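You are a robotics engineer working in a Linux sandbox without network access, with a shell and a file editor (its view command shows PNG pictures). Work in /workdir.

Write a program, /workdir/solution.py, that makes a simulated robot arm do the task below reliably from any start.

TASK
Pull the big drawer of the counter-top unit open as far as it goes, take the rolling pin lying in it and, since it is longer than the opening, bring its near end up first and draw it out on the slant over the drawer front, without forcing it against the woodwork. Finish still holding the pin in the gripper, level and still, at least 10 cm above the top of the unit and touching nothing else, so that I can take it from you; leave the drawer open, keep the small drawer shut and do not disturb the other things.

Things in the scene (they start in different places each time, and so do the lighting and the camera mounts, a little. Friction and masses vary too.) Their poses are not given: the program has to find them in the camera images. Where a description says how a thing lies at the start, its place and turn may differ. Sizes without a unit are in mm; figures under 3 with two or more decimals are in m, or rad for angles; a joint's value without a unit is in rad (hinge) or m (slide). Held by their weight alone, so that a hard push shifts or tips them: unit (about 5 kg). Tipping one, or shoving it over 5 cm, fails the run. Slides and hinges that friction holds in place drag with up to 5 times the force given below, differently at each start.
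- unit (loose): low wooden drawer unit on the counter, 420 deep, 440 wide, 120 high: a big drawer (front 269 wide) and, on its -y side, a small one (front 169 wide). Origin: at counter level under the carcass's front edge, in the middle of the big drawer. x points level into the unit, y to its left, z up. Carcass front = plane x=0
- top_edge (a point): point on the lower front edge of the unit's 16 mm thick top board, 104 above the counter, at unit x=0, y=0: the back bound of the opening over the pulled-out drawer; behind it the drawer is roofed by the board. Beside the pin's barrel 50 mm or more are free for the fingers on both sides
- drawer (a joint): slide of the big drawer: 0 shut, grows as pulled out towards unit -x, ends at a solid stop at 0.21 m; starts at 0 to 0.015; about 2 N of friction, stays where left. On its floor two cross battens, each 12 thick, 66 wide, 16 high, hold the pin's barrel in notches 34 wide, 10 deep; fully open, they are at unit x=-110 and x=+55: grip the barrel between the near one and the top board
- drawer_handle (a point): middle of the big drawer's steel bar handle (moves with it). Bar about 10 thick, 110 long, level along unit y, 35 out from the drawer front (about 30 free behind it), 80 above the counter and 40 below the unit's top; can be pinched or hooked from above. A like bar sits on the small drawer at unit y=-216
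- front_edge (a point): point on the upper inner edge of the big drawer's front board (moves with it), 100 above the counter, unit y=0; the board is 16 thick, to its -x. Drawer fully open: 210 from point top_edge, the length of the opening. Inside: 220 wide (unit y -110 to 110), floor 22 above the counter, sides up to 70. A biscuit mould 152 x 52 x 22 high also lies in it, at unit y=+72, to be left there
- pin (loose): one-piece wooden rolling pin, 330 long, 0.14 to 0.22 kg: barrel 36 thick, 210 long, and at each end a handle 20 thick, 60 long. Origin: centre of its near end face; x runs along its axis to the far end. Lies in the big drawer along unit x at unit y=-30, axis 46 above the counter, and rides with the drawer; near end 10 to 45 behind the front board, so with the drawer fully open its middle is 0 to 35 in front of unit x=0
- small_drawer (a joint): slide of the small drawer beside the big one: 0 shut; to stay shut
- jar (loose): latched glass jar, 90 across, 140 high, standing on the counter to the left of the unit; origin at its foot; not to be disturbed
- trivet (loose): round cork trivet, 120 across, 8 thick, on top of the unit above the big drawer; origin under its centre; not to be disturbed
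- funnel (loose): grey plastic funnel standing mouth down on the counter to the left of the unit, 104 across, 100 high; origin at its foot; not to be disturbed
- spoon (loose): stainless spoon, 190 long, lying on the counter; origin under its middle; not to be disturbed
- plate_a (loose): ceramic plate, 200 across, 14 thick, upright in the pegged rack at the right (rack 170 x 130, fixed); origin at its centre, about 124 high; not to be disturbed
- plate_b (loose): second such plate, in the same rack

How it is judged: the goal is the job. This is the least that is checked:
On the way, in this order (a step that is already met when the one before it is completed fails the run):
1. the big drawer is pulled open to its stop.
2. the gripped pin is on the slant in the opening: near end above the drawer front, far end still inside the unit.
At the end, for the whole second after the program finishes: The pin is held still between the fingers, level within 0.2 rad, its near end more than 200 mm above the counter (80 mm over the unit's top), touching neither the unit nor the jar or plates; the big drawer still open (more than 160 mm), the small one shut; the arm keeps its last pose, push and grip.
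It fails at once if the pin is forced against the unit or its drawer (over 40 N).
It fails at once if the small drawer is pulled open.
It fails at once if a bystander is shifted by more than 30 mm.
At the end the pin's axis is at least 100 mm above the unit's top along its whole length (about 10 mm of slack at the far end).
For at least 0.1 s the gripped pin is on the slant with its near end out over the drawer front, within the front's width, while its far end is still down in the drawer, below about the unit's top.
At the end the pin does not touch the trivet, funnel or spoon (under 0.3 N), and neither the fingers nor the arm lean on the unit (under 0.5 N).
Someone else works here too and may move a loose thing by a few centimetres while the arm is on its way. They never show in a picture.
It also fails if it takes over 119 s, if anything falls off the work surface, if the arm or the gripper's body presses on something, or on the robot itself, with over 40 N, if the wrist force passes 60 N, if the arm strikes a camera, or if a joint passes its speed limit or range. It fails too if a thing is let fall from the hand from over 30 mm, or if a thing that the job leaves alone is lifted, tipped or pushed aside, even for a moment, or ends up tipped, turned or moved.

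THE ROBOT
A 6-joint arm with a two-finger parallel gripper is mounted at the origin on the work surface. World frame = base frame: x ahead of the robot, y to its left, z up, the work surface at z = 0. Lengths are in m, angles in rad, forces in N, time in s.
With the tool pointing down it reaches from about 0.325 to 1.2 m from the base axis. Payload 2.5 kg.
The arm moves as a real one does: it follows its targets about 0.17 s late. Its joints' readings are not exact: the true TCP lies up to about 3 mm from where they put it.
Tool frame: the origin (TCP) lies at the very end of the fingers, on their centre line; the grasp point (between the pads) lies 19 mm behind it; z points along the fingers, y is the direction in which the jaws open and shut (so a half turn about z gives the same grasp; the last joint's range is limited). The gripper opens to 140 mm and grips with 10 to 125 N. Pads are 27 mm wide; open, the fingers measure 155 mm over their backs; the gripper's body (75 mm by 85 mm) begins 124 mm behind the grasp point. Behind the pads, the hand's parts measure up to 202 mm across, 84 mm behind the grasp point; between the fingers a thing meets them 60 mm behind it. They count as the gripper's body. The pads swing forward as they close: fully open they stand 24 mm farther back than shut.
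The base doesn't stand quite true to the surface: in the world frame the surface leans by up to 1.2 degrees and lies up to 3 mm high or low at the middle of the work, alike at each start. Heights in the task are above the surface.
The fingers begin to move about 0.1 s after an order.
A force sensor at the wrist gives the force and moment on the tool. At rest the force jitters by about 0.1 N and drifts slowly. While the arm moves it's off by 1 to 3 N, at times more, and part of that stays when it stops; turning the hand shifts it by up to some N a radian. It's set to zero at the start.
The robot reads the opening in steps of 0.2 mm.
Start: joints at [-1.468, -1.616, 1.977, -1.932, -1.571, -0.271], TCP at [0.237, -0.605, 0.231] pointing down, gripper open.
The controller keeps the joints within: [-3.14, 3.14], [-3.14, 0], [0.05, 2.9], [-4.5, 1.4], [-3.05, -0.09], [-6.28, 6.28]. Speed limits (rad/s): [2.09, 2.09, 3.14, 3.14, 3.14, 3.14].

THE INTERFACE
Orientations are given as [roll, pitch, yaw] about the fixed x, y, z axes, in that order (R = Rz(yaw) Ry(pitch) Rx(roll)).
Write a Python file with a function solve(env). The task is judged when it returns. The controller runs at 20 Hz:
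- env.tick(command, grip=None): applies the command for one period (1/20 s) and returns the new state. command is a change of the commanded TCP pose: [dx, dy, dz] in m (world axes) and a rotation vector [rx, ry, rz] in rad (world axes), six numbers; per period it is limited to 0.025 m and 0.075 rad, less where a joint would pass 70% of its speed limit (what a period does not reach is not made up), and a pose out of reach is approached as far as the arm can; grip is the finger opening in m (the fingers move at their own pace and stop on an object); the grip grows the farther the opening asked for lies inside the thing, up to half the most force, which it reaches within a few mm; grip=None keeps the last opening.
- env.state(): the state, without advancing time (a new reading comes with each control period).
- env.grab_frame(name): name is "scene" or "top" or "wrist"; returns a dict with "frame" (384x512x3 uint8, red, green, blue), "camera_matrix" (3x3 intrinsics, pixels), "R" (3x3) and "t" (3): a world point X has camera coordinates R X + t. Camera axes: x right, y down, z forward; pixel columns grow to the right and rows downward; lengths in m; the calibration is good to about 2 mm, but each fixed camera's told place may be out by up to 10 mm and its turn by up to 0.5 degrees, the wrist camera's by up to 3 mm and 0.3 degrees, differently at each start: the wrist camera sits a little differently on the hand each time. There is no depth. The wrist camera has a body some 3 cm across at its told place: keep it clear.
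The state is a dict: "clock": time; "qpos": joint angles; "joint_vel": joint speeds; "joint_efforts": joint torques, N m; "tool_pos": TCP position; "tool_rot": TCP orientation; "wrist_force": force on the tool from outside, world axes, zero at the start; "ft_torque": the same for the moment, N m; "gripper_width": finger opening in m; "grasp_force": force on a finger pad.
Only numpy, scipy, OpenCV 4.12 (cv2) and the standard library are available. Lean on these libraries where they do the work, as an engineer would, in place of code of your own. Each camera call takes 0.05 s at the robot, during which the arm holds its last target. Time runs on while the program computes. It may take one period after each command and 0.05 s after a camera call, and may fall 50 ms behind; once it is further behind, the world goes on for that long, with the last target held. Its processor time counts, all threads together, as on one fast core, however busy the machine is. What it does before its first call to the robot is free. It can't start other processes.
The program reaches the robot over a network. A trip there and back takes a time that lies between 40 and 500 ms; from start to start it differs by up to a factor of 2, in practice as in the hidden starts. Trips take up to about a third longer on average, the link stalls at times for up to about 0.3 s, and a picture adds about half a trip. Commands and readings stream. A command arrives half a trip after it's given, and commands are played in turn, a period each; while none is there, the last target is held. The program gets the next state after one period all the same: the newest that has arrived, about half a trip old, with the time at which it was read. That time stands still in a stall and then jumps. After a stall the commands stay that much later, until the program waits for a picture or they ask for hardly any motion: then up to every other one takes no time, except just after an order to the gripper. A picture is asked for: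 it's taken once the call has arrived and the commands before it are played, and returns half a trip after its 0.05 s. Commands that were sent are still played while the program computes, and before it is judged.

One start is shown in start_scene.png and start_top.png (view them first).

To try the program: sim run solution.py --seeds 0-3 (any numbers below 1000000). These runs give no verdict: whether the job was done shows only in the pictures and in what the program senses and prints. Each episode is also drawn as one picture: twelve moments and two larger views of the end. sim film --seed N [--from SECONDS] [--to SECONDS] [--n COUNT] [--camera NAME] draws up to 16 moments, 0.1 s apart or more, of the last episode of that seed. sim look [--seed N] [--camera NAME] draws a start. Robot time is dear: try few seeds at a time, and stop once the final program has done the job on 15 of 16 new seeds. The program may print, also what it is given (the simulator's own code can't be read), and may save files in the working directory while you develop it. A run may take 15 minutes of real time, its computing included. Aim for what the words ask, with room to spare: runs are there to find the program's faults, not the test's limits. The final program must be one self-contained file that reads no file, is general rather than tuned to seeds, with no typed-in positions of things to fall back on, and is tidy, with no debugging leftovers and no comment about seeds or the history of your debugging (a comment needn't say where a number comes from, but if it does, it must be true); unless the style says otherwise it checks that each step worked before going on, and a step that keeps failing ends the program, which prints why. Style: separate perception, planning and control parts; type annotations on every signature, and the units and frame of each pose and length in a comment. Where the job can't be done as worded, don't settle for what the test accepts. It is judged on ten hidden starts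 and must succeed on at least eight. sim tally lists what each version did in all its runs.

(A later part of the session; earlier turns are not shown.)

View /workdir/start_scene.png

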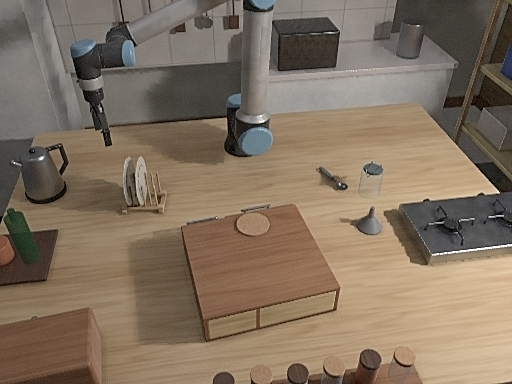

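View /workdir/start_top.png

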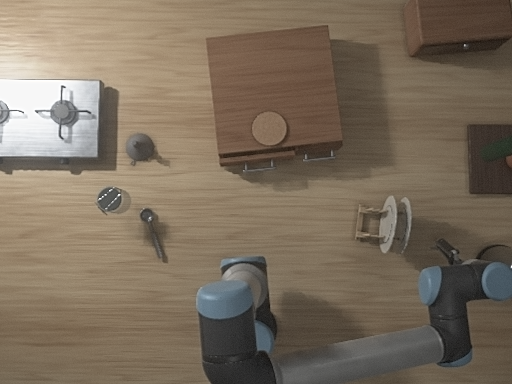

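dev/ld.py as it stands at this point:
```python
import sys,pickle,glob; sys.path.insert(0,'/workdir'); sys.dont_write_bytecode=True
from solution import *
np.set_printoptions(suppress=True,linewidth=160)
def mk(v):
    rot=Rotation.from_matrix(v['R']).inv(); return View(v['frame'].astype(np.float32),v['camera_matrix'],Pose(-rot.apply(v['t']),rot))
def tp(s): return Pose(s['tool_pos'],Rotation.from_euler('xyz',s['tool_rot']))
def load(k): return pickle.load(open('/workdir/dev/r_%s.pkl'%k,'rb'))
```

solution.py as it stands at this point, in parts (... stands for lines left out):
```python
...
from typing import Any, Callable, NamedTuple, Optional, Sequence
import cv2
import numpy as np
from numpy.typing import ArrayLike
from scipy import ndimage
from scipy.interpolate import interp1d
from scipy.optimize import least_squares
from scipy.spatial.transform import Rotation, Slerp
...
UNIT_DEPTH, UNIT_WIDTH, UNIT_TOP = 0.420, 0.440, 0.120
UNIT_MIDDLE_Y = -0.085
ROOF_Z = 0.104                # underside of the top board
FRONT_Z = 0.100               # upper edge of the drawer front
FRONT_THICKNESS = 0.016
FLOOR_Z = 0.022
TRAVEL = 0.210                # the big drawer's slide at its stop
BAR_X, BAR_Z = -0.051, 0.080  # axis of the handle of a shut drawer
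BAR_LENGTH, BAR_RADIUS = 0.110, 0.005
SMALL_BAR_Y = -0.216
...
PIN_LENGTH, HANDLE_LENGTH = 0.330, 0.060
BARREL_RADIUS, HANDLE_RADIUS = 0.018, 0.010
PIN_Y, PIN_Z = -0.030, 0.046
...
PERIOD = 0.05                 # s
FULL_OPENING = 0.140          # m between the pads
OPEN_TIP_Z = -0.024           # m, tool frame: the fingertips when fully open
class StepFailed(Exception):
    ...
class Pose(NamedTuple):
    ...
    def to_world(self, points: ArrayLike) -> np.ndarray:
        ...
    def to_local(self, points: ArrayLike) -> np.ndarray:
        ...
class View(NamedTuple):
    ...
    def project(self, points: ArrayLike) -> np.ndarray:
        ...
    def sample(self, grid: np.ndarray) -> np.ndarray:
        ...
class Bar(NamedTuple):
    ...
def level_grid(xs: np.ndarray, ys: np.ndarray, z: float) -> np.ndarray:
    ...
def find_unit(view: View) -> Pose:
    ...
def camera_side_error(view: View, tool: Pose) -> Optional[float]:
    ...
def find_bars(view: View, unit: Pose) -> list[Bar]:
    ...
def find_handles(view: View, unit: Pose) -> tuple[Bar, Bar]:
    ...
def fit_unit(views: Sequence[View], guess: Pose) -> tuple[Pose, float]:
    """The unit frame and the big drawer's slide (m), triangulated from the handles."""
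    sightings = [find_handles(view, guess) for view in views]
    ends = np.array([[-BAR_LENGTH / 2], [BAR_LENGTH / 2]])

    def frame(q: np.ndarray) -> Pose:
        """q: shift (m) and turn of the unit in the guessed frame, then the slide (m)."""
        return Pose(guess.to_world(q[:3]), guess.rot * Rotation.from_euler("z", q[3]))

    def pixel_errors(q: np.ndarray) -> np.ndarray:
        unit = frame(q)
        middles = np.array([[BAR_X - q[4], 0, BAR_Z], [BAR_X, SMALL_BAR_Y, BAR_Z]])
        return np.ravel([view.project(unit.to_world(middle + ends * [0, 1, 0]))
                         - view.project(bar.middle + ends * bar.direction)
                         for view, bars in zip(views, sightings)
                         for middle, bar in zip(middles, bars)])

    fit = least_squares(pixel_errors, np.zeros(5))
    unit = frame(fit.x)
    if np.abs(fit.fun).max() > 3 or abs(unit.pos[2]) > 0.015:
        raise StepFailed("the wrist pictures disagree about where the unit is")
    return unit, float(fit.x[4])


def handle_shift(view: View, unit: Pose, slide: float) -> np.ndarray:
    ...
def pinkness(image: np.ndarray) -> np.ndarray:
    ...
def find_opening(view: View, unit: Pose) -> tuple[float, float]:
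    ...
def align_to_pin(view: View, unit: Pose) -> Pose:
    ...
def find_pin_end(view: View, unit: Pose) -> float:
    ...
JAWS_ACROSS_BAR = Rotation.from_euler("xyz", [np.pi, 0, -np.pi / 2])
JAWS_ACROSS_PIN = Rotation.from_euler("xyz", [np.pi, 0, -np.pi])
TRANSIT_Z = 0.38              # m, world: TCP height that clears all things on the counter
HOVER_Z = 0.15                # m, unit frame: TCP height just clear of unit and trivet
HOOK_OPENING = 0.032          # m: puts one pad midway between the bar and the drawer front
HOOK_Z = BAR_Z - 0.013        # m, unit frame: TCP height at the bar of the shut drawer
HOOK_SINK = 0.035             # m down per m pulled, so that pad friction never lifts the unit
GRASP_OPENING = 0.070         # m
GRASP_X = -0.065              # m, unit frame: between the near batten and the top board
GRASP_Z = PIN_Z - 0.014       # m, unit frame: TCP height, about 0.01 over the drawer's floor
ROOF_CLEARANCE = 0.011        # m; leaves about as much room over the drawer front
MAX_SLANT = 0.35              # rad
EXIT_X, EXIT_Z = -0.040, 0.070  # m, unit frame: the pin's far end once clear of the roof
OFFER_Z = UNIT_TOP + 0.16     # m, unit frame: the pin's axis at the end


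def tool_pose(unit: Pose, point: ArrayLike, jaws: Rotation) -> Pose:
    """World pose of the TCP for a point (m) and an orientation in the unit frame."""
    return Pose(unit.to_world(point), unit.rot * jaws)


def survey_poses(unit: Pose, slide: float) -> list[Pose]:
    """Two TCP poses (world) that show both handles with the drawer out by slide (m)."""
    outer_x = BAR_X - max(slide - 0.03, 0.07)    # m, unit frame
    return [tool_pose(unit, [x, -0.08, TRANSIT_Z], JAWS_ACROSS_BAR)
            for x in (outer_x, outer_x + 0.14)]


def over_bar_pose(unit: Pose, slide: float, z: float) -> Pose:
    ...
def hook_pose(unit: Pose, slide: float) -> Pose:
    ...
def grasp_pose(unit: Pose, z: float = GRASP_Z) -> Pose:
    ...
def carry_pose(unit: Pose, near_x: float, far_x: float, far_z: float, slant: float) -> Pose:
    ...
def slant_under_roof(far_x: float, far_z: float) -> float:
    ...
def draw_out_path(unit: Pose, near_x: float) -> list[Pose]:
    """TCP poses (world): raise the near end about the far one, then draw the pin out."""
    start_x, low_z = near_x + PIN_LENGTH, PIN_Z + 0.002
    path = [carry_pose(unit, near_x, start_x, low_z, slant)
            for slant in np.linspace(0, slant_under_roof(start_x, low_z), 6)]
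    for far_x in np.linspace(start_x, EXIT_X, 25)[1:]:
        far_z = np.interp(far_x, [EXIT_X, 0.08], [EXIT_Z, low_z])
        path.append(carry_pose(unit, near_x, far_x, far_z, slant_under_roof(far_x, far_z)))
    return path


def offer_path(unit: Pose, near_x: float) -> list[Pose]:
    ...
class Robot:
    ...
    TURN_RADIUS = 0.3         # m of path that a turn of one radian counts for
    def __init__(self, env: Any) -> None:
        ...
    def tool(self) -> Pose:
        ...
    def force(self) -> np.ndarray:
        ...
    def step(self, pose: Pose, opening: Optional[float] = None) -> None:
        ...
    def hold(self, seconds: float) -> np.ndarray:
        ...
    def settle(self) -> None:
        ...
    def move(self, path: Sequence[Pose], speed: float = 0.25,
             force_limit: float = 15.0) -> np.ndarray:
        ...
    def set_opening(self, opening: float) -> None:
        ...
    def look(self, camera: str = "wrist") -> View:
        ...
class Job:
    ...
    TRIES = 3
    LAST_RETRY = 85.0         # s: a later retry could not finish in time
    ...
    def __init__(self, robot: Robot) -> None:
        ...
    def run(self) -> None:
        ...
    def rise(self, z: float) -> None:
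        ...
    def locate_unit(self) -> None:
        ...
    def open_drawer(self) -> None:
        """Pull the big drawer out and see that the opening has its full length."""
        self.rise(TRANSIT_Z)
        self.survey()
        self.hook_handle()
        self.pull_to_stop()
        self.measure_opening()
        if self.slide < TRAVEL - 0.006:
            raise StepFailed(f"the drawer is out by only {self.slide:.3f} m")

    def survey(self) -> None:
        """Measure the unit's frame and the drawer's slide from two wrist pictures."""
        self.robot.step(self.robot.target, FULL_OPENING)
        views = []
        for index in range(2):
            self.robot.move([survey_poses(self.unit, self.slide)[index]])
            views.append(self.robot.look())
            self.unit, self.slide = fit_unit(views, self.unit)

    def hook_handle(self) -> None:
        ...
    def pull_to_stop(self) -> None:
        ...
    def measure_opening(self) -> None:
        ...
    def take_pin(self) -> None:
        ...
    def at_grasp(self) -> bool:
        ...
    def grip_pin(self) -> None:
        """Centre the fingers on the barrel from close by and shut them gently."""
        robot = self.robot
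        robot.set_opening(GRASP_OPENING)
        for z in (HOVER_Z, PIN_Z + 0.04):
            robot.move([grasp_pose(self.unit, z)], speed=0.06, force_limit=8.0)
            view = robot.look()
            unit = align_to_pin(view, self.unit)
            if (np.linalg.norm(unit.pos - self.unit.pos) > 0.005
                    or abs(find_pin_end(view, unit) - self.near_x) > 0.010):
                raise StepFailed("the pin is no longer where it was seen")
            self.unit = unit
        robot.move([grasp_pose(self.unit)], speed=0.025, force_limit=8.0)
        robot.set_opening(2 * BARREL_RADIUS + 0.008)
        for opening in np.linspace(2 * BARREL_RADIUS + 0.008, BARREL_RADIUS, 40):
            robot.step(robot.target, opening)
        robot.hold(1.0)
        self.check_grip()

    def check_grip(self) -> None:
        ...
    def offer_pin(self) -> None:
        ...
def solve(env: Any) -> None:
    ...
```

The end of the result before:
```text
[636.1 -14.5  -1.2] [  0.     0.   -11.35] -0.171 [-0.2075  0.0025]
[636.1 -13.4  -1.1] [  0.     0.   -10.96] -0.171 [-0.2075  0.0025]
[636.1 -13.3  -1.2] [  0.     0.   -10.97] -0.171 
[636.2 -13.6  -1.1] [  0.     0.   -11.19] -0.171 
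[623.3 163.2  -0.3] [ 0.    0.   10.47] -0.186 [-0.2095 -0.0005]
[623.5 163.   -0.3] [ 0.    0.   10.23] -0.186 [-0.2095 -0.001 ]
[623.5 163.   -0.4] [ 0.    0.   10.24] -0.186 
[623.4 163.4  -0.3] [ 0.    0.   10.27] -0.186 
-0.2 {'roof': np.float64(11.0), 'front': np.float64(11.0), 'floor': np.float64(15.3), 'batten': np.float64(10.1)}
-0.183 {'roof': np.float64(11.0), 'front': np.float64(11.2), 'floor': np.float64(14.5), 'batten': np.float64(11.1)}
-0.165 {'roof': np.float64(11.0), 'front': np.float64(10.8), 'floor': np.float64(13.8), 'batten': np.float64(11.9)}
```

```bash
cd /workdir; cat solution.py dev/rec.py > dev/run.py; sim run dev/run.py --seeds 0; sim run dev/run.py --seeds 11
```

```text
seed 0: ran (96.16 s, 0.14 s of it while the program computed)
  peaks (forces smoothed over 0.04 s; joint_speed as a share of its limit): {'wrist_N': 12.37, 'joint_speed': 0.4}
  printed:
    0.0 find_unit ([645.6, -15.4, 0.0], [0.0, 0.0, -10.0])
    5.8 fit_unit [([639.4, -12.6, 0.4], [0.0, 0.0, -10.94]), 13.2]
    7.9 fit_unit [([639.1, -12.1, 1.9], [0.0, 0.0, -10.94]), 12.7]
    10.8 handle_shift [-1.0, 1.3, -0.0]
    13.1 handle_shift [-0.3, -2.1, -0.0]
    32.0 align_to_pin ([637.3, -14.8, 1.9], [0.0, 0.0, -11.14])
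    32.0 find_opening [-208.0, 0.0]
    32.0 find_pin_end -172.0
    34.9 align_to_pin ([637.3, -14.5, 1.9], [0.0, 0.0, -11.0])
    34.9 find_pin_end -172.0
    37.3 align_to_pin ([637.4, -14.0, 1.9], [0.0, 0.0, -11.03])
    37.3 find_pin_end -172.0
    44.4 grip 0.032412 60.9 [-1.9  0.   7.7]
    51.9 align_to_pin ([637.3, -15.0, 1.9], [0.0, 0.0, -11.24])
    51.9 find_opening [-208.0, 0.0]
    51.9 find_pin_end -172.0
    Trying again, drawing out the pin: the hand met something on its way
    54.8 align_to_pin ([637.3, -14.5, 1.9], [0.0, 0.0, -11.03])
    54.8 find_pin_end -172.0
    57.3 align_to_pin ([637.4, -13.9, 1.9], [0.0, 0.0, -11.06])
    57.3 find_pin_end -172.0
    64.4 grip 0.032412 60.9 [-1.8 -0.7  7.8]
    72.5 align_to_pin ([637.3, -14.7, 1.9], [0.0, 0.0, -11.18])
    72.5 find_opening [-208.0, 0.0]
    72.5 find_pin_end -172.0
    Trying again, drawing out the pin: the hand met something on its way
    75.3 align_to_pin ([637.3, -14.4, 1.9], [0.0, 0.0, -11.06])
    75.3 find_pin_end -172.0
    77.8 align_to_pin ([637.4, -13.9, 1.9], [0.0, 0.0, -11.08])
    77.8 find_pin_end -172.0
    85.2 grip 0.032412 60.9 [-2.  -0.1  7.8]
    92.7 align_to_pin ([637.3, -14.6, 1.9], [0.0, 0.0, -11.16])
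    92.7 find_opening [-208.0, 0.0]
    92.7 find_pin_end -171.0
    Stopped while drawing out the pin: the hand met something on its way
    log 25598
seed 0 drawn, picture: /workdir/pics/film_9_0.png
1 run
seed 11: ran (91.22 s, 0.21 s of it while the program computed)
  peaks (forces smoothed over 0.04 s; joint_speed as a share of its limit): {'wrist_N': 13.29, 'joint_speed': 0.44}
  printed:
    0.0 find_unit ([552.9, -80.3, 0.0], [0.0, 0.0, -10.0])
    5.3 fit_unit [([563.4, -79.1, 3.3], [0.0, 0.0, -10.94]), 3.3]
    7.4 fit_unit [([564.2, -77.0, 0.5], [0.0, 0.0, -10.96]), 2.6]
    10.2 handle_shift [0.7, -1.5, -0.0]
    12.3 handle_shift [0.3, -0.6, -0.0]
    31.1 align_to_pin ([564.7, -80.5, 0.5], [0.0, 0.0, -11.2])
    31.1 find_opening [-208.5, 0.0]
    31.1 find_pin_end -181.0
    33.8 align_to_pin ([564.7, -80.3, 0.5], [0.0, 0.0, -11.2])
    33.8 find_pin_end -181.0
    36.2 align_to_pin ([564.7, -80.2, 0.5], [0.0, 0.0, -11.19])
    36.2 find_pin_end -181.0
    43.3 grip 0.032412 60.9 [-2.3  1.2  8.5]
    49.8 align_to_pin ([564.8, -80.0, 0.5], [0.0, 0.0, -11.13])
    49.8 find_opening [-208.5, -0.5]
    49.8 find_pin_end -180.0
    Trying again, drawing out the pin: the hand met something on its way
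    52.4 align_to_pin ([564.3, -80.1, 0.5], [0.0, 0.0, -11.24])
    52.4 find_pin_end -180.0
    54.8 align_to_pin ([564.2, -79.7, 0.5], [0.0, 0.0, -11.01])
    54.8 find_pin_end -180.0
    61.8 grip 0.032412 60.9 [-2.3  1.5  8.3]
    68.3 align_to_pin ([564.3, -80.2, 0.5], [0.0, 0.0, -11.31])
    68.3 find_opening [-207.5, 0.5]
    68.3 find_pin_end -180.0
    Trying again, drawing out the pin: the hand met something on its way
    71.0 align_to_pin ([564.8, -80.4, 0.5], [0.0, 0.0, -11.3])
    71.0 find_pin_end -180.0
    73.4 align_to_pin ([564.7, -80.2, 0.5], [0.0, 0.0, -11.15])
    73.4 find_pin_end -180.0
    80.3 grip 0.032412 60.9 [-2.3  1.2  8.3]
    88.0 align_to_pin ([564.7, -80.6, 0.5], [0.0, 0.0, -11.2])
    88.0 find_opening [-208.5, 0.0]
    88.0 find_pin_end -180.0
    Stopped while drawing out the pin: the hand met something on its way
    log 34995
seed 11 drawn, picture: /workdir/pics/film_10_11.png
1 run
```

```bash
cd /workdir/dev; cat > tr.py <<'E'
from ld import *
L=load(sys.argv[1]); a,b,n=map(float,sys.argv[2:5])
u=[c for c in L['calls'] if c[0]=='find_pin_end'][-1][2][0]; U=Pose(u[0],Rotation.from_quat(u[1]))
for s in L['s'][::int(n)]:
    if a<s['clock']<b: print(round(s['clock'],2),(U.to_local(s['tool_pos'])*1000).round(1),U.rot.inv().apply(s['wrist_force']).round(1),U.rot.inv().apply(s['ft_torque']).round(2),round(s['gripper_width']*1000,1),round(s['grasp_force']))
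E
python3 tr.py 25598 40 47 4; python3 tr.py 25598 16 28 8
```

```text
40.12 [-65.  -29.6  41.5] [ 0.2 -1.3 -0.3] [-0.04 -0.02  0.01] 69.9 0
40.33 [-65.  -29.6  36.2] [ 0.6 -0.8 -0.4] [-0.04 -0.02  0.  ] 69.9 0
40.52 [-65.  -29.5  33.2] [ 0.5 -0.9  0.3] [-0.05 -0.02  0.01] 69.9 0
40.73 [-65.  -29.5  32.2] [ 0.4 -0.7  0.2] [-0.03 -0.02  0.  ] 69.9 0
40.93 [-65.  -29.5  32. ] [ 0.3 -0.6  0.2] [-0.03 -0.02  0.01] 69.9 0
41.12 [-65.  -29.5  32. ] [ 0.2 -0.6  0.2] [-0.04 -0.01  0.  ] 69.9 0
41.33 [-65.  -29.5  32. ] [ 0.4 -0.6  0.2] [-0.03 -0.01  0.  ] 64.2 0
41.52 [-65.  -29.5  32. ] [ 0.4 -0.5  0.1] [-0.03 -0.02 -0.  ] 44.0 0
41.73 [-65.  -29.5  32. ] [ 0.2 -0.7  0.1] [-0.03 -0.02  0.01] 44.0 0
41.92 [-65.  -29.5  32. ] [ 0.3 -0.6  0.2] [-0.03 -0.01 -0.  ] 44.0 0
42.12 [-65.  -29.5  32. ] [ 0.4 -0.6  0.2] [-0.03 -0.02  0.  ] 42.0 0
42.33 [-65.  -29.5  32. ] [ 0.4 -0.6  0.2] [-0.02 -0.02  0.01] 39.3 0
42.52 [-65.  -29.5  32. ] [ 0.3 -0.6  0.2] [-0.03 -0.01  0.01] 36.6 0
42.73 [-64.9 -29.6  32.1] [-0.8 -0.5  3.6] [ 0.    0.42 -0.  ] 34.9 19
42.93 [-64.7 -29.6  32.3] [-1.7 -0.3  6.5] [0.06 0.71 0.01] 33.1 47
43.12 [-64.6 -29.6  32.4] [-1.7 -0.3  7.7] [0.06 0.75 0.01] 32.4 61
43.32 [-64.6 -29.6  32.4] [-1.8 -0.3  7.7] [0.06 0.76 0.01] 32.4 61
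43.52 [-64.6 -29.6  32.4] [-1.8 -0.5  7.7] [0.07 0.76 0.02] 32.4 61
43.73 [-64.7 -29.6  32.4] [-1.7 -0.4  7.6] [0.07 0.75 0.01] 32.4 61
43.88 [-64.6 -29.6  32.4] [-1.7 -0.4  7.7] [0.07 0.75 0.01] 32.4 61
44.12 [-64.7 -29.6  32.4] [-1.7 -0.4  7.7] [0.07 0.75 0.01] 32.4 61
44.33 [-64.6 -29.6  32.4] [-1.7 -0.4  7.8] [0.07 0.76 0.01] 32.4 61
45.19 [-64.7 -29.6  32.4] [-1.7 -0.6  7.6] [0.07 0.75 0.01] 32.4 61
45.38 [-64.6 -29.6  32.4] [-1.8 -0.4  7.7] [0.07 0.76 0.02] 32.4 61
45.59 [-64.7 -29.6  32.4] [-1.7 -0.4  7.5] [0.05 0.72 0.01] 32.4 61
45.79 [-64.7 -29.6  32.4] [ 0.5 -0.7  3.3] [-0.01 -0.05  0.01] 32.2 61
45.99 [-65.  -29.5  32.7] [ 0.5 -0.7 -1.3] [-0.04 -0.05  0.01] 32.2 61
46.19 [-65.2 -29.5  33.5] [ 0.3 -1.1 -1.9] [-0.04  0.08  0.  ] 32.2 61
46.39 [-65.3 -29.5  34.7] [ 0.2 -0.9 -2. ] [-0.05  0.08  0.01] 32.2 61
46.58 [-65.3 -29.5  36.1] [ 0.9 -1.4 -1.8] [-0.04  0.04  0.01] 32.2 61
46.79 [-65.4 -29.5  38. ] [ 0.7 -1.  -1.6] [-0.05  0.    0.01] 32.2 61
46.99 [-65.3 -29.5  37.8] [ 0.7 -0.9 -2.1] [-0.05  0.01  0.01] 32.2 61
16.11 [-63.8   1.7  66.9] [ 0.1  0.2 -0.1] [-0.   -0.01  0.  ] 32.0 0
16.51 [-63.8   1.7  66.6] [ 0.   0.2 -0.1] [-0.   -0.01  0.  ] 32.0 0
16.91 [-63.8   1.7  66.6] [ 0.2  0.2 -0. ] [-0.   -0.01  0.  ] 32.0 0
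17.31 [-65.8   1.7  66.5] [-0.1 -0.1 -0.2] [-0.01 -0.03  0.  ] 32.0 0
17.71 [-73.4   1.6  66.2] [-0.4 -0.1 -0.5] [ 0.   -0.11  0.  ] 32.0 0
18.12 [-86.4   1.5  66.1] [4.  0.5 0.9] [ 0.08 -1.26 -0.01] 32.0 2
18.52 [-104.2    1.4   65.7] [ 3.5 -0.3  3.2] [-0.02 -1.31 -0.01] 32.0 2
18.91 [-125.5    1.3   65. ] [ 4.6 -0.4  3.2] [-0.08 -1.32 -0.01] 32.0 2
19.29 [-148.5    1.2   64.2] [ 3.3 -0.4  2.9] [-0.07 -1.29 -0.02] 32.0 2
19.71 [-174.4    1.1   63.3] [ 3.7 -0.6  3.4] [-0.08 -1.29 -0.01] 32.0 2
20.11 [-198.8    1.    62.4] [ 4.5 -0.8  3.2] [-0.08 -1.27 -0.02] 32.0 2
20.51 [-221.1    1.    61.6] [ 3.6 -0.5  2.9] [-0.07 -1.27 -0.01] 32.0 2
20.91 [-240.     0.9   60.9] [ 3.5 -0.6  2.4] [-0.08 -1.23 -0.01] 32.0 2
21.31 [-254.3    0.9   60.4] [3.  0.  2.8] [-0.07 -1.2  -0.01] 32.0 2
21.71 [-263.2    0.8   60.1] [ 3.4 -0.3  2.6] [-0.07 -1.18 -0.01] 32.0 2
22.09 [-266.2    0.8   60. ] [ 3.5 -0.2  3.3] [-0.1  -1.19 -0.01] 32.0 2
22.51 [-266.4    0.8   59.9] [ 3.5 -0.   2.8] [-0.1  -1.18 -0.01] 32.0 2
22.91 [-266.7    0.8   59.9] [3.4 0.1 3. ] [-0.09 -1.19 -0.01] 32.0 2
23.31 [-267.4    0.8   59.9] [ 3.4 -0.   3.4] [-0.08 -1.2  -0.01] 32.0 2
23.71 [-268.2    0.8   59.9] [ 3.3 -0.4  3.6] [-0.09 -1.19 -0.02] 32.0 2
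24.11 [-269.     0.8   59.9] [ 3.7 -0.2  3.1] [-0.1  -1.2  -0.02] 32.0 2
24.51 [-269.8    0.8   59.9] [ 3.6 -0.6  3.5] [-0.09 -1.2  -0.02] 32.0 2
24.91 [-270.6    0.8   59.8] [ 3.2 -0.2  3.5] [-0.09 -1.2  -0.01] 32.0 2
25.31 [-271.4    0.8   59.8] [ 3.5 -0.3  3.4] [-0.09 -1.22 -0.02] 32.0 2
25.71 [-271.9    0.8   59.9] [10.9 -0.1 -2.8] [-0.04 -3.71 -0.02] 32.0 5
26.11 [-272.4    0.7   59.9] [11.  -1.8 -2.6] [-0.6  -3.63 -0.05] 32.0 5
26.51 [-264.     0.9   59.6] [0.4 0.1 0.1] [-0.01 -0.04 -0.  ] 32.0 0
26.91 [-261.2    1.    59.6] [ 0.1 -0.2 -0.3] [-0.02 -0.01  0.  ] 32.0 0
27.3 [-261.1    1.    59.7] [ 0.2 -0.3 -0.3] [-0.02 -0.01 -0.01] 32.0 0
27.71 [-261.2    1.    65.6] [-0.1  0.1 -0.4] [-0.   -0.01  0.  ] 32.0 0
```

```bash
cd /workdir; python3 - <<'E'
s=open('solution.py').read()
a='''        for opening in np.linspace(2 * BARREL_RADIUS + 0.008, BARREL_RADIUS, 40):
            robot.step(robot.target, opening)
'''
b='''        # The pads swing down as they bite; rising with them spares the battens.
        for opening in np.linspace(2 * BARREL_RADIUS + 0.008, BARREL_RADIUS, 40):
            lift = np.interp(2 * BARREL_RADIUS - opening, [0, 0.010], [0, UNSEAT])
            robot.step(grasp_pose(self.unit, GRASP_Z + lift), opening)
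'''
assert a in s
s=s.replace(a,b).replace("PIN_Z + 0.002","PIN_Z + UNSEAT").replace("ROOF_CLEARANCE = ","UNSEAT = 0.002                # m that the pin is lifted off its battens while still level\nROOF_CLEARANCE = ").replace("TRAVEL - 0.006","TRAVEL - 0.007")
open('solution.py','w').write(s)
E
cat solution.py dev/rec.py > dev/run.py; sim run dev/run.py --seeds 0; sim run dev/run.py --seeds 11
```

```text
seed 0: ran (66.03 s, 0.22 s of it while the program computed)
  peaks (forces smoothed over 0.04 s; joint_speed as a share of its limit): {'wrist_N': 12.4, 'joint_speed': 0.41}
  printed:
    0.0 find_unit ([645.6, -15.4, 0.0], [0.0, 0.0, -10.0])
    5.8 fit_unit [([639.4, -11.6, -2.2], [0.0, 0.0, -10.83]), 12.8]
    8.0 fit_unit [([638.7, -11.8, 0.4], [0.0, 0.0, -10.78]), 12.0]
    10.9 handle_shift [-1.0, -0.3, -0.0]
    13.1 handle_shift [-0.0, 0.7, -0.0]
    31.9 align_to_pin ([637.3, -15.0, 0.4], [0.0, 0.0, -11.24])
    31.9 find_opening [-208.5, 0.5]
    31.9 find_pin_end -173.0
    34.7 align_to_pin ([637.7, -15.0, 0.4], [0.0, 0.0, -11.14])
    34.7 find_pin_end -173.0
    37.2 align_to_pin ([637.8, -14.0, 0.4], [0.0, 0.0, -10.92])
    37.2 find_pin_end -172.0
    44.3 grip 0.032412 61.3 [ 0.3 -0.8 -1.8]
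    55.5 grip 0.032412 61.3 [ 0.4 -1.  -2.2]
    62.5 grip 0.032412 61.3 [ 0.1 -0.8 -1.9]
    The pin is ready to be taken.
    log 25598
seed 0 drawn, picture: /workdir/pics/film_11_0.png
1 run
seed 11: ran (64.15 s, 0.21 s of it while the program computed)
  peaks (forces smoothed over 0.04 s; joint_speed as a share of its limit): {'wrist_N': 13.29, 'joint_speed': 0.44}
  printed:
    0.0 find_unit ([552.9, -80.3, 0.0], [0.0, 0.0, -10.0])
    5.3 fit_unit [([563.4, -79.1, 3.3], [0.0, 0.0, -10.94]), 3.3]
    7.4 fit_unit [([564.2, -77.0, 0.5], [0.0, 0.0, -10.96]), 2.6]
    10.2 handle_shift [0.7, -1.5, -0.0]
    12.3 handle_shift [0.3, -0.6, -0.0]
    31.1 align_to_pin ([564.7, -80.5, 0.5], [0.0, 0.0, -11.2])
    31.1 find_opening [-208.5, 0.0]
    31.1 find_pin_end -181.0
    33.8 align_to_pin ([564.7, -80.3, 0.5], [0.0, 0.0, -11.2])
    33.8 find_pin_end -181.0
    36.2 align_to_pin ([564.7, -80.2, 0.5], [0.0, 0.0, -11.19])
    36.2 find_pin_end -181.0
    43.3 grip 0.032412 61.3 [-0.1  0.2 -1.3]
    54.1 grip 0.032412 61.3 [-0.2  0.3 -1.3]
    60.9 grip 0.032412 61.3 [-0.3  0.3 -1.3]
    The pin is ready to be taken.
    log 34995
seed 11 drawn, picture: /workdir/pics/film_12_11.png
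1 run
```

View /workdir/pics/film_12_11.png

```bash
cd /workdir/dev; python3 tr.py 34995 41 62 8; python3 -c "
from ld import *
R=[]
for k in (25598,34995):
    L=load(k); R.append(np.hstack([L['v'][i]['frame'][...,::-1] for i in (-5,-4,-3,-2)]))
cv2.imwrite('m.png',np.vstack(R))"
```

View /workdir/dev/m.png

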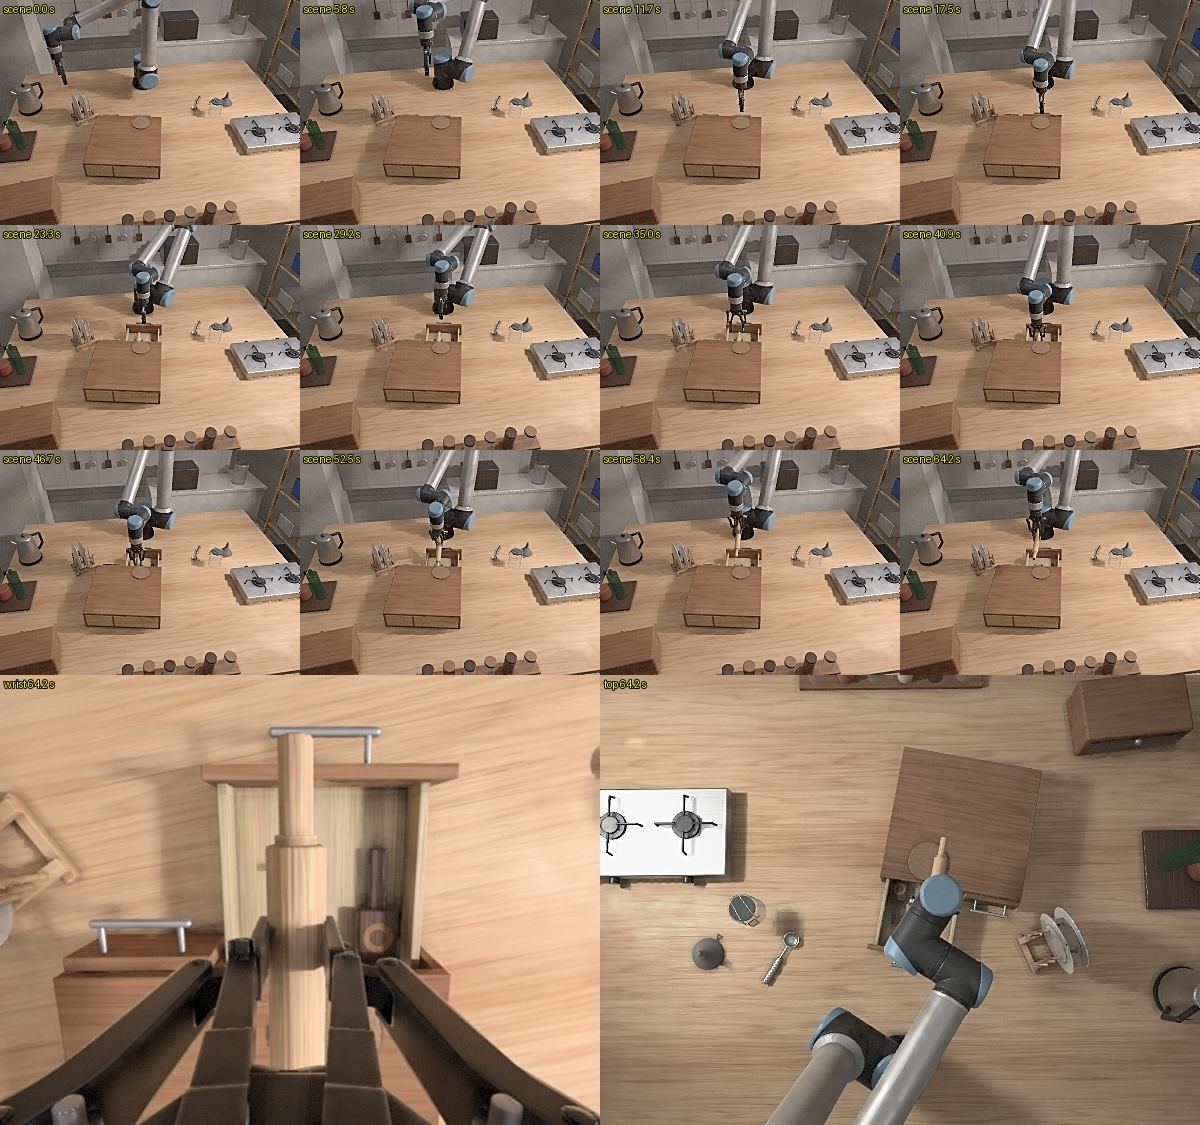

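```text
41.23 [-65. -30.  32.] [-0.6  0.1  0.3] [-0.01 -0.   -0.  ] 38.4 0
41.62 [-65.1 -30.   32.4] [-0.3  0.1 -0.8] [ 0.01 -0.03  0.01] 34.2 31
42.02 [-65.2 -29.9  33.3] [-0.5  0.3 -1.4] [-0.02  0.07 -0.01] 32.4 61
42.42 [-65.2 -29.9  33.9] [-0.2  0.2 -1.2] [-0.01  0.07 -0.  ] 32.4 61
42.83 [-65.2 -29.9  33.9] [-0.3  0.2 -1.2] [-0.02  0.07  0.  ] 32.4 61
43.23 [-65.2 -29.9  33.9] [-0.3  0.2 -1.3] [-0.02  0.06  0.  ] 32.4 61
44.23 [-65.2 -29.9  33.9] [-0.2  0.2 -1.3] [-0.01  0.08  0.  ] 32.4 61
44.64 [-65.2 -29.9  34.1] [-0.5  0.2 -1.2] [-0.02  0.08 -0.01] 32.4 61
45.04 [-65.3 -29.9  35.6] [-0.1 -0.1 -1.7] [-0.01  0.04 -0.  ] 32.4 61
45.43 [-65.4 -29.9  38.5] [-0.4 -0.2 -1.5] [-0.01  0.01  0.01] 32.4 61
45.84 [-65.5 -29.9  42.8] [-0.1  0.2 -2. ] [-0.02 -0.05  0.  ] 32.4 61
46.23 [-65.6 -29.9  48.2] [-0.1 -0.3 -1.5] [-0.01 -0.13  0.  ] 32.4 61
46.64 [-65.5 -29.9  55.1] [ 0.2  0.1 -1.2] [-0.02 -0.22  0.  ] 32.4 61
47.04 [-65.  -30.   62.9] [-0.6 -0.3 -1.7] [-0.02 -0.33  0.01] 32.4 61
47.43 [-65.4 -30.   71. ] [-0.4  0.2 -1.6] [-0.03 -0.5   0.  ] 32.4 61
47.84 [-77.3 -30.   75.2] [ 0.1  0.4 -1.4] [-0.02 -0.49  0.  ] 32.4 61
48.24 [-90.9 -30.   79.6] [ 0.2  0.3 -1.3] [-0.03 -0.55  0.  ] 32.4 61
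48.64 [-104.8  -30.    85.4] [-0.2  0.2 -1.1] [-0.02 -0.64  0.  ] 32.4 61
49.04 [-118.3  -29.9   92.7] [-0.2  0.5 -1.8] [-0.02 -0.73  0.01] 32.4 61
49.44 [-131.4  -30.   101.3] [-0.1  0.5 -1.1] [-0.02 -0.85  0.01] 32.4 61
49.84 [-144.8  -30.   109.3] [ 0.3  0.2 -1.4] [-0.02 -0.92  0.01] 32.4 61
50.24 [-159.1  -30.   114.2] [ 1.  -0.3 -1.7] [-0.02 -0.94  0.02] 32.4 61
50.64 [-173.6  -30.   116.9] [-0.   0.1 -1.5] [-0.02 -0.94  0.01] 32.4 61
51.03 [-187.   -30.   119.3] [ 0.4  0.2 -2.1] [-0.02 -0.95  0.01] 32.4 61
51.44 [-200.   -30.   121.7] [-0.4  0.2 -1.1] [-0.02 -0.94  0.01] 32.4 61
51.84 [-211.4  -30.   123.8] [ 0.1  0.2 -1.3] [-0.02 -0.95  0.  ] 32.4 61
52.24 [-221.5  -30.   125.7] [ 0.4  0.1 -1.3] [-0.02 -0.93  0.01] 32.4 61
52.64 [-229.9  -30.   127.2] [ 0.   0.6 -1.9] [-0.02 -0.94  0.01] 32.4 61
53.04 [-236.7  -30.   128.5] [-0.3  0.1 -1.4] [-0.02 -0.95  0.01] 32.4 61
53.44 [-241.7  -29.9  129.4] [-0.5 -0.  -1.3] [-0.02 -0.94  0.01] 32.4 61
53.84 [-244.7  -29.9  129.9] [-0.4  0.5 -1.3] [-0.02 -0.94 -0.  ] 32.4 61
54.83 [-245.9  -30.   130.1] [-0.1  0.4 -1.3] [-0.02 -0.94  0.01] 32.4 61
55.23 [-246.   -29.9  130.3] [-0.3  0.6 -1.7] [-0.02 -0.95  0.01] 32.4 61
55.63 [-246.   -29.9  146.7] [ 0.6  0.1 -1.2] [-0.02 -0.95  0.01] 32.4 61
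56.03 [-245.8  -30.   185.9] [ 0.2  0.3 -1.3] [-0.02 -0.94  0.01] 32.4 61
56.43 [-245.8  -30.   224.7] [-0.2 -0.6 -0.9] [-0.01 -0.93  0.01] 32.4 61
56.83 [-245.9  -30.   239.5] [ 0.   0.1 -0.9] [-0.02 -0.93  0.01] 32.4 61
57.23 [-245.9  -30.   240.1] [-0.2 -0.2 -1.2] [-0.02 -0.94  0.01] 32.4 61
57.63 [-244.9  -29.9  240.3] [-0.4  0.1 -1.4] [-0.02 -0.92  0.01] 32.4 61
58.03 [-228.5  -30.   243. ] [ 0.3  0.2 -2.6] [-0.02 -0.81  0.01] 32.4 61
58.43 [-193.8  -30.   248.8] [-0.2  0.1 -2. ] [-0.01 -0.6   0.01] 32.4 61
58.83 [-151.6  -30.   256. ] [ 0.4 -0.3 -2.1] [-0.01 -0.33 -0.  ] 32.4 61
59.23 [-115.2  -30.   262.2] [-1.5  0.6 -0.8] [-0.02 -0.1  -0.01] 32.4 61
59.63 [-96.2 -30.  265.5] [-0.  -0.1 -1.5] [-0.02  0.02  0.  ] 32.4 61
60.02 [-94.2 -30.  265.8] [-0.4  0.2 -1.2] [-0.02  0.07 -0.01] 32.4 61
60.43 [-94.1 -30.  265.8] [-0.4  0.2 -1.4] [-0.01  0.07 -0.  ] 32.4 61
60.83 [-94.1 -30.  265.8] [-0.4  0.3 -1.3] [-0.02  0.06 -0.  ] 32.4 61
```

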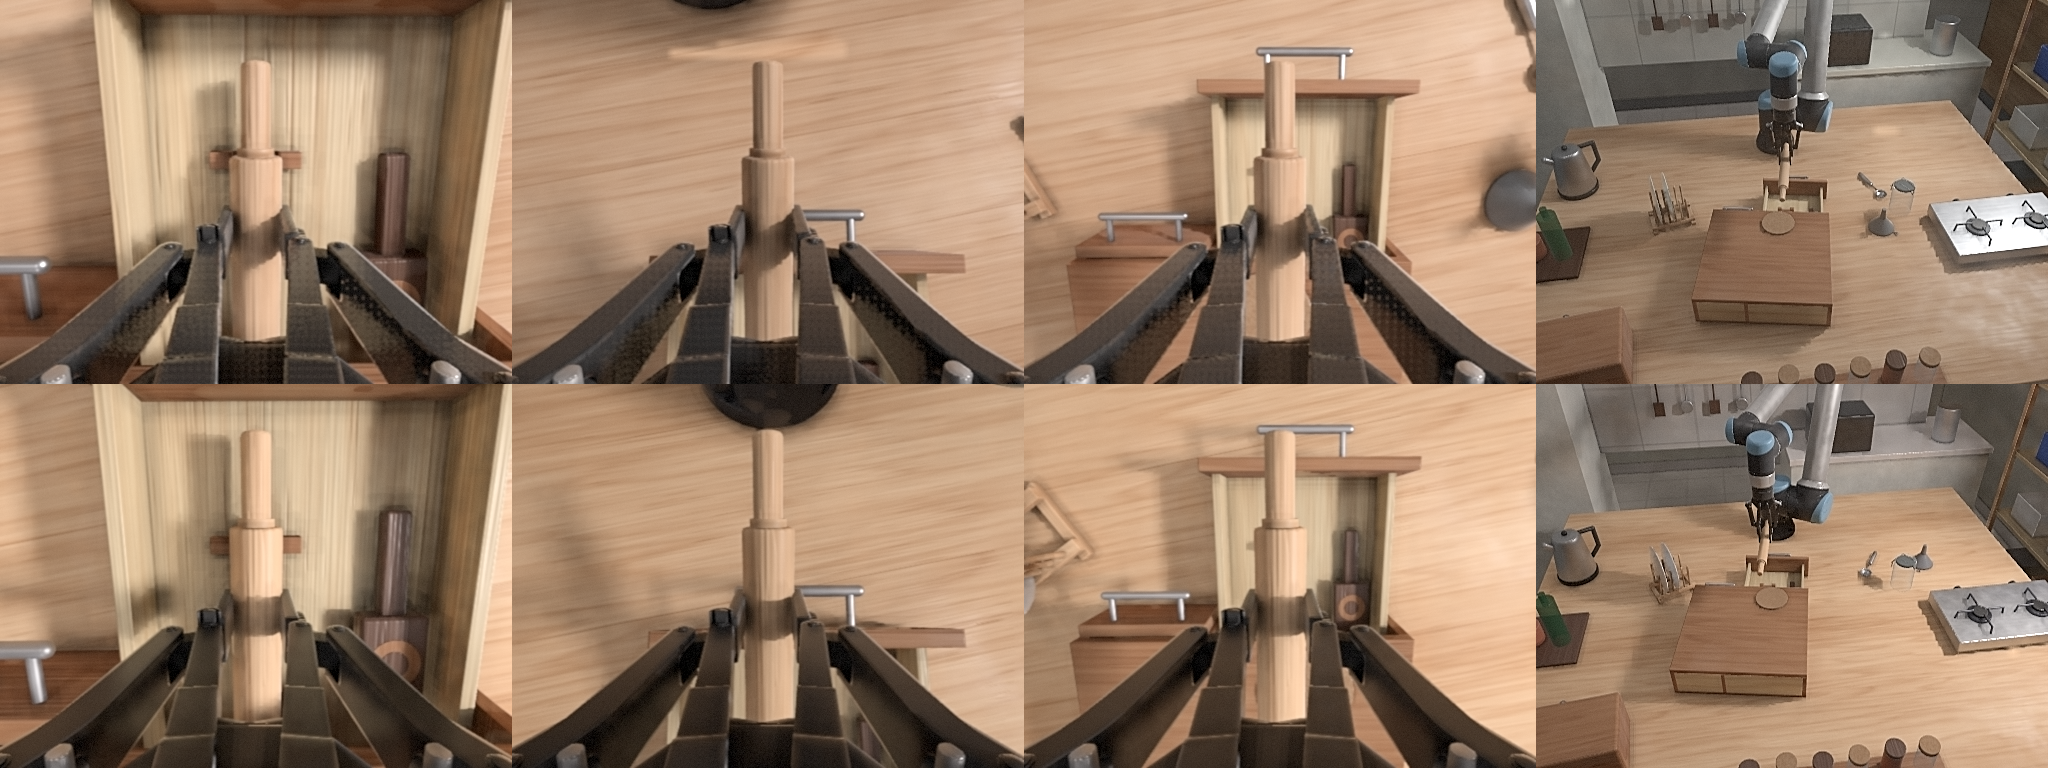

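```bash
cd /workdir; python3 - <<'E'
s=open('solution.py').read()
def rep(a,b):
    global s
    assert s.count(a)==1,a
    s=s.replace(a,b)
rep('''        """Measure the unit's frame and the drawer's slide from two wrist pictures."""
        self.robot.step(self.robot.target, FULL_OPENING)
        views = []
        for index in range(2):
            self.robot.move([survey_poses(self.unit, self.slide)[index]])
            views.append(self.robot.look())
            self.unit, self.slide = fit_unit(views, self.unit)
''','''        """Measure the unit's frame and the slide: one wide picture, then a stereo pair."""
        robot = self.robot
        robot.step(robot.target, FULL_OPENING)
        robot.move([overview_pose(self.unit, self.slide)])
        self.unit, self.slide = fit_unit([robot.look()], self.unit)
        views = []
        for pose in stereo_poses(self.unit, self.slide):
            robot.move([pose], speed=0.2)
            views.append(robot.look())
        self.unit, self.slide = fit_unit(views, self.unit)
''')
rep('''def survey_poses(''','''def overview_pose(unit: Pose, slide: float) -> Pose:
    """TCP pose (world) that shows both handles, at slide (m), even if the unit has moved."""
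    return tool_pose(unit, [BAR_X - 0.7 * slide, -0.06, TRANSIT_Z + 0.12], JAWS_ACROSS_BAR)


def stereo_poses(''')
rep("for x in (outer_x, outer_x + 0.14)","for x in (outer_x + 0.14, outer_x)")
rep("[x, -0.08, TRANSIT_Z]","[x, -0.06, TRANSIT_Z]")
rep("abs(unit.pos[2]) > 0.015","abs(unit.pos[2]) > 0.02")
open('solution.py','w').write(s)
s=open('dev/rec.py').read()
s=s.replace("        k=int(","""        F=np.array([s['wrist_force'] for s in L['s']]); w=np.array([s['gripper_width'] for s in L['s']]); g=np.array([s['grasp_force'] for s in L['s']]); h=np.hypot(F[:,0],F[:,1])
        m=(g>0.5)&(w<.0323)&(g<30)
        if m.any(): print('pull med/max',np.median(h[m]).round(1),h[m].max().round(1),'Fz',np.median(F[m,2]).round(1))
        m=g>30
        if m.any(): print('carry dev',abs(F[m]-np.median(F[m],0)).max(0).round(1))
        k=int(""")
open('dev/rec.py','w').write(s)
E
cat solution.py dev/rec.py > dev/run.py; sim run dev/run.py --seeds 2-7
```

```text
seed 2: ran (12.07 s, 0.22 s of it while the program computed)
  peaks (forces smoothed over 0.04 s; joint_speed as a share of its limit): {'wrist_N': 0.94, 'joint_speed': 0.35}
  printed:
    0.0 find_unit ([590.0, 14.7, 0.0], [0.0, 0.0, -10.0])
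    Trying again, opening the drawer: the two drawer handles are not in the wrist picture
    Trying again, opening the drawer: the two drawer handles are not in the wrist picture
    Stopped while opening the drawer: the two drawer handles are not in the wrist picture
    log 87181
seed 3: ran (66.77 s, 0.25 s of it while the program computed)
  peaks (forces smoothed over 0.04 s; joint_speed as a share of its limit): {'wrist_N': 10.75, 'joint_speed': 0.45}
  printed:
    0.0 find_unit ([657.2, -63.6, 0.0], [0.0, 0.0, 2.0])
    5.3 fit_unit [([653.2, -55.8, -3.3], [0.0, 0.0, 1.93]), 1.2]
    8.9 fit_unit [([653.2, -54.3, 1.0], [0.0, 0.0, 1.96]), 1.1]
    11.3 handle_shift [-0.5, -1.9, -0.0]
    13.0 handle_shift [0.1, 1.4, -0.0]
    Trying again, opening the drawer: the arm does not come to rest on its target
    Trying again, opening the drawer: the hand met something on its way
    30.2 fit_unit [([649.5, -50.7, -17.7], [0.0, 0.0, 3.05]), 206.8]
    33.8 fit_unit [([654.3, -54.2, -6.7], [0.0, 0.0, 2.3]), 207.6]
    36.1 handle_shift [1.1, 2.0, -0.0]
    37.9 handle_shift [-0.1, -1.8, -0.0]
    49.3 align_to_pin ([656.2, -58.2, -6.7], [0.0, 0.0, 0.9])
    49.3 find_opening [-209.0, 2.0]
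    49.3 find_pin_end -190.0
    Trying again, drawing out the pin: the pin is not in the wrist picture
    55.3 align_to_pin ([658.0, -58.1, -6.7], [0.0, 0.0, 1.24])
    55.3 find_pin_end -190.0
    60.3 align_to_pin ([658.2, -59.1, -6.7], [0.0, 0.0, 0.91])
    60.3 find_opening [-211.5, 0.0]
    60.3 find_pin_end -190.0
    Trying again, drawing out the pin: the pin is not in the wrist picture
    64.2 align_to_pin ([658.2, -59.3, -6.7], [0.0, 0.0, 0.8])
    64.2 find_opening [-211.5, 0.0]
    64.2 find_pin_end -190.0
    Stopped while drawing out the pin: the pin is not in the wrist picture
    pull med/max 7.0 9.0 Fz 7.5
    log 98833
seed 4: ran (78.6 s, 0.28 s of it while the program computed)
  peaks (forces smoothed over 0.04 s; joint_speed as a share of its limit): {'wrist_N': 8.64, 'joint_speed': 0.38}
  printed:
    0.0 find_unit ([649.3, 121.1, 0.0], [0.0, 0.0, -10.0])
    6.3 fit_unit [([649.4, 113.5, -5.9], [0.0, 0.0, -9.35]), 9.3]
    10.0 fit_unit [([650.0, 114.3, -1.2], [0.0, 0.0, -9.53]), 9.5]
    12.4 handle_shift [-0.5, 0.4, -0.0]
    14.3 handle_shift [0.1, 0.9, -0.0]
    Trying again, opening the drawer: the arm does not come to rest on its target
    29.9 fit_unit [([648.7, 119.2, -9.7], [0.0, 0.0, -8.85]), 204.5]
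    33.5 fit_unit [([650.9, 115.9, -5.0], [0.0, 0.0, -9.47]), 205.7]
    35.8 handle_shift [-0.5, -2.1, -0.0]
    37.6 handle_shift [0.2, 0.8, -0.0]
    48.2 align_to_pin ([650.5, 114.2, -5.0], [0.0, 0.0, -9.92])
    48.2 find_opening [-225.0, -1.0]
    48.2 find_pin_end -178.0
    50.4 align_to_pin ([649.6, 114.9, -5.0], [0.0, 0.0, -9.79])
    50.4 find_pin_end -178.0
    52.4 align_to_pin ([649.6, 115.3, -5.0], [0.0, 0.0, -9.75])
    52.4 find_pin_end -178.0
    58.9 grip 0.032634 61.4 [ 0.6  0.8 -1.4]
    69.5 grip 0.032634 61.5 [ 0.7  0.5 -1.3]
    76.0 grip 0.032634 61.4 [ 0.7  0.8 -1.5]
    The pin is ready to be taken.
    pull med/max 5.8 7.4 Fz 6.2
    carry dev [1.2 1.1 1.5]
    log 46848
seed 5: ran (99.47 s, 0.26 s of it while the program computed)
  peaks (forces smoothed over 0.04 s; joint_speed as a share of its limit): {'wrist_N': 13.69, 'joint_speed': 0.42}
  printed:
    0.0 find_unit ([666.4, 166.9, 0.0], [0.0, 0.0, -4.0])
    6.7 fit_unit [([679.7, 168.2, -7.9], [0.0, 0.0, -5.29]), 0.9]
    11.3 fit_unit [([680.4, 168.2, -5.8], [0.0, 0.0, -5.53]), 1.9]
    14.2 handle_shift [-0.9, 0.6, -0.0]
    16.4 handle_shift [0.2, 2.2, -0.0]
    Trying again, opening the drawer: the pin is not in the wrist picture
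    41.9 fit_unit [([681.4, 165.4, -4.8], [0.0, 0.0, -5.71]), 212.9]
    46.6 fit_unit [([678.2, 168.4, -5.7], [0.0, 0.0, -4.78]), 209.8]
    49.4 handle_shift [-0.3, 1.6, -0.0]
    51.7 handle_shift [0.0, -0.1, -0.0]
    Trying again, opening the drawer: the pin is not in the wrist picture
    71.8 fit_unit [([679.6, 165.5, -6.2], [0.0, 0.0, -5.32]), 212.1]
    76.4 fit_unit [([677.5, 167.6, -5.6], [0.0, 0.0, -4.81]), 209.9]
    79.3 handle_shift [-0.2, 2.6, -0.0]
    81.6 handle_shift [-0.2, -0.8, -0.0]
    Stopped while opening the drawer: the pin is not in the wrist picture
    pull med/max 3.9 12.2 Fz 2.7
    log 68320
seed 6: ran (83.65 s, 0.17 s of it while the program computed)
  peaks (forces smoothed over 0.04 s; joint_speed as a share of its limit): {'wrist_N': 15.24, 'joint_speed': 0.44}
  printed:
    0.0 find_unit ([636.1, 34.3, 0.0], [0.0, 0.0, -2.0])
    5.6 fit_unit [([635.3, 38.2, 13.3], [0.0, 0.0, -2.71]), 15.0]
    9.2 fit_unit [([635.3, 37.8, 7.2], [0.0, 0.0, -2.65]), 14.9]
    11.8 handle_shift [-0.2, -2.0, -0.0]
    13.6 handle_shift [-0.2, -0.1, -0.0]
    Trying again, opening the drawer: the pin is not in the wrist picture
    35.6 fit_unit [([634.1, 42.9, 2.7], [0.0, 0.0, -2.25]), 208.9]
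    39.4 fit_unit [([634.1, 41.0, 2.0], [0.0, 0.0, -2.23]), 208.9]
    41.8 handle_shift [-0.1, -1.3, -0.0]
    43.6 handle_shift [-0.3, 1.7, -0.0]
    Trying again, opening the drawer: the pin is not in the wrist picture
    60.7 fit_unit [([634.4, 42.4, 2.8], [0.0, 0.0, -2.4]), 209.5]
    64.5 fit_unit [([634.5, 41.2, 1.8], [0.0, 0.0, -2.34]), 209.4]
    66.9 handle_shift [-0.5, -3.8, -0.0]
    68.8 handle_shift [0.0, 1.8, -0.0]
    Stopped while opening the drawer: the pin is not in the wrist picture
    pull med/max 3.3 13.6 Fz 3.2
    log 14831
seed 7: ran (39.68 s, 0.17 s of it while the program computed)
  peaks (forces smoothed over 0.04 s; joint_speed as a share of its limit): {'wrist_N': 13.39, 'joint_speed': 0.43}
  printed:
    0.0 find_unit ([613.7, 90.8, 0.0], [0.0, 0.0, -6.0])
    5.8 fit_unit [([602.5, 92.7, 4.6], [0.0, 0.0, -5.87]), 3.7]
    9.5 fit_unit [([602.8, 92.9, 2.6], [0.0, 0.0, -5.88]), 3.7]
    11.9 handle_shift [0.7, -0.8, -0.0]
    13.8 handle_shift [-0.3, -0.1, -0.0]
    Trying again, opening the drawer: the pin is not in the wrist picture
    Trying again, opening the drawer: the two drawer handles are not in the wrist picture
    Stopped while opening the drawer: the two drawer handles are not in the wrist picture
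    pull med/max 1.9 12.1 Fz 1.5
    log 7142
seed 2 drawn, picture: /workdir/pics/film_18_2.png
seed 3 drawn, picture: /workdir/pics/film_18_3.png
seed 4 drawn, picture: /workdir/pics/film_18_4.png
seed 5 drawn, picture: /workdir/pics/film_18_5.png
seed 6 drawn, picture: /workdir/pics/film_18_6.png
seed 7 drawn, picture: /workdir/pics/film_18_7.png
6 run
```

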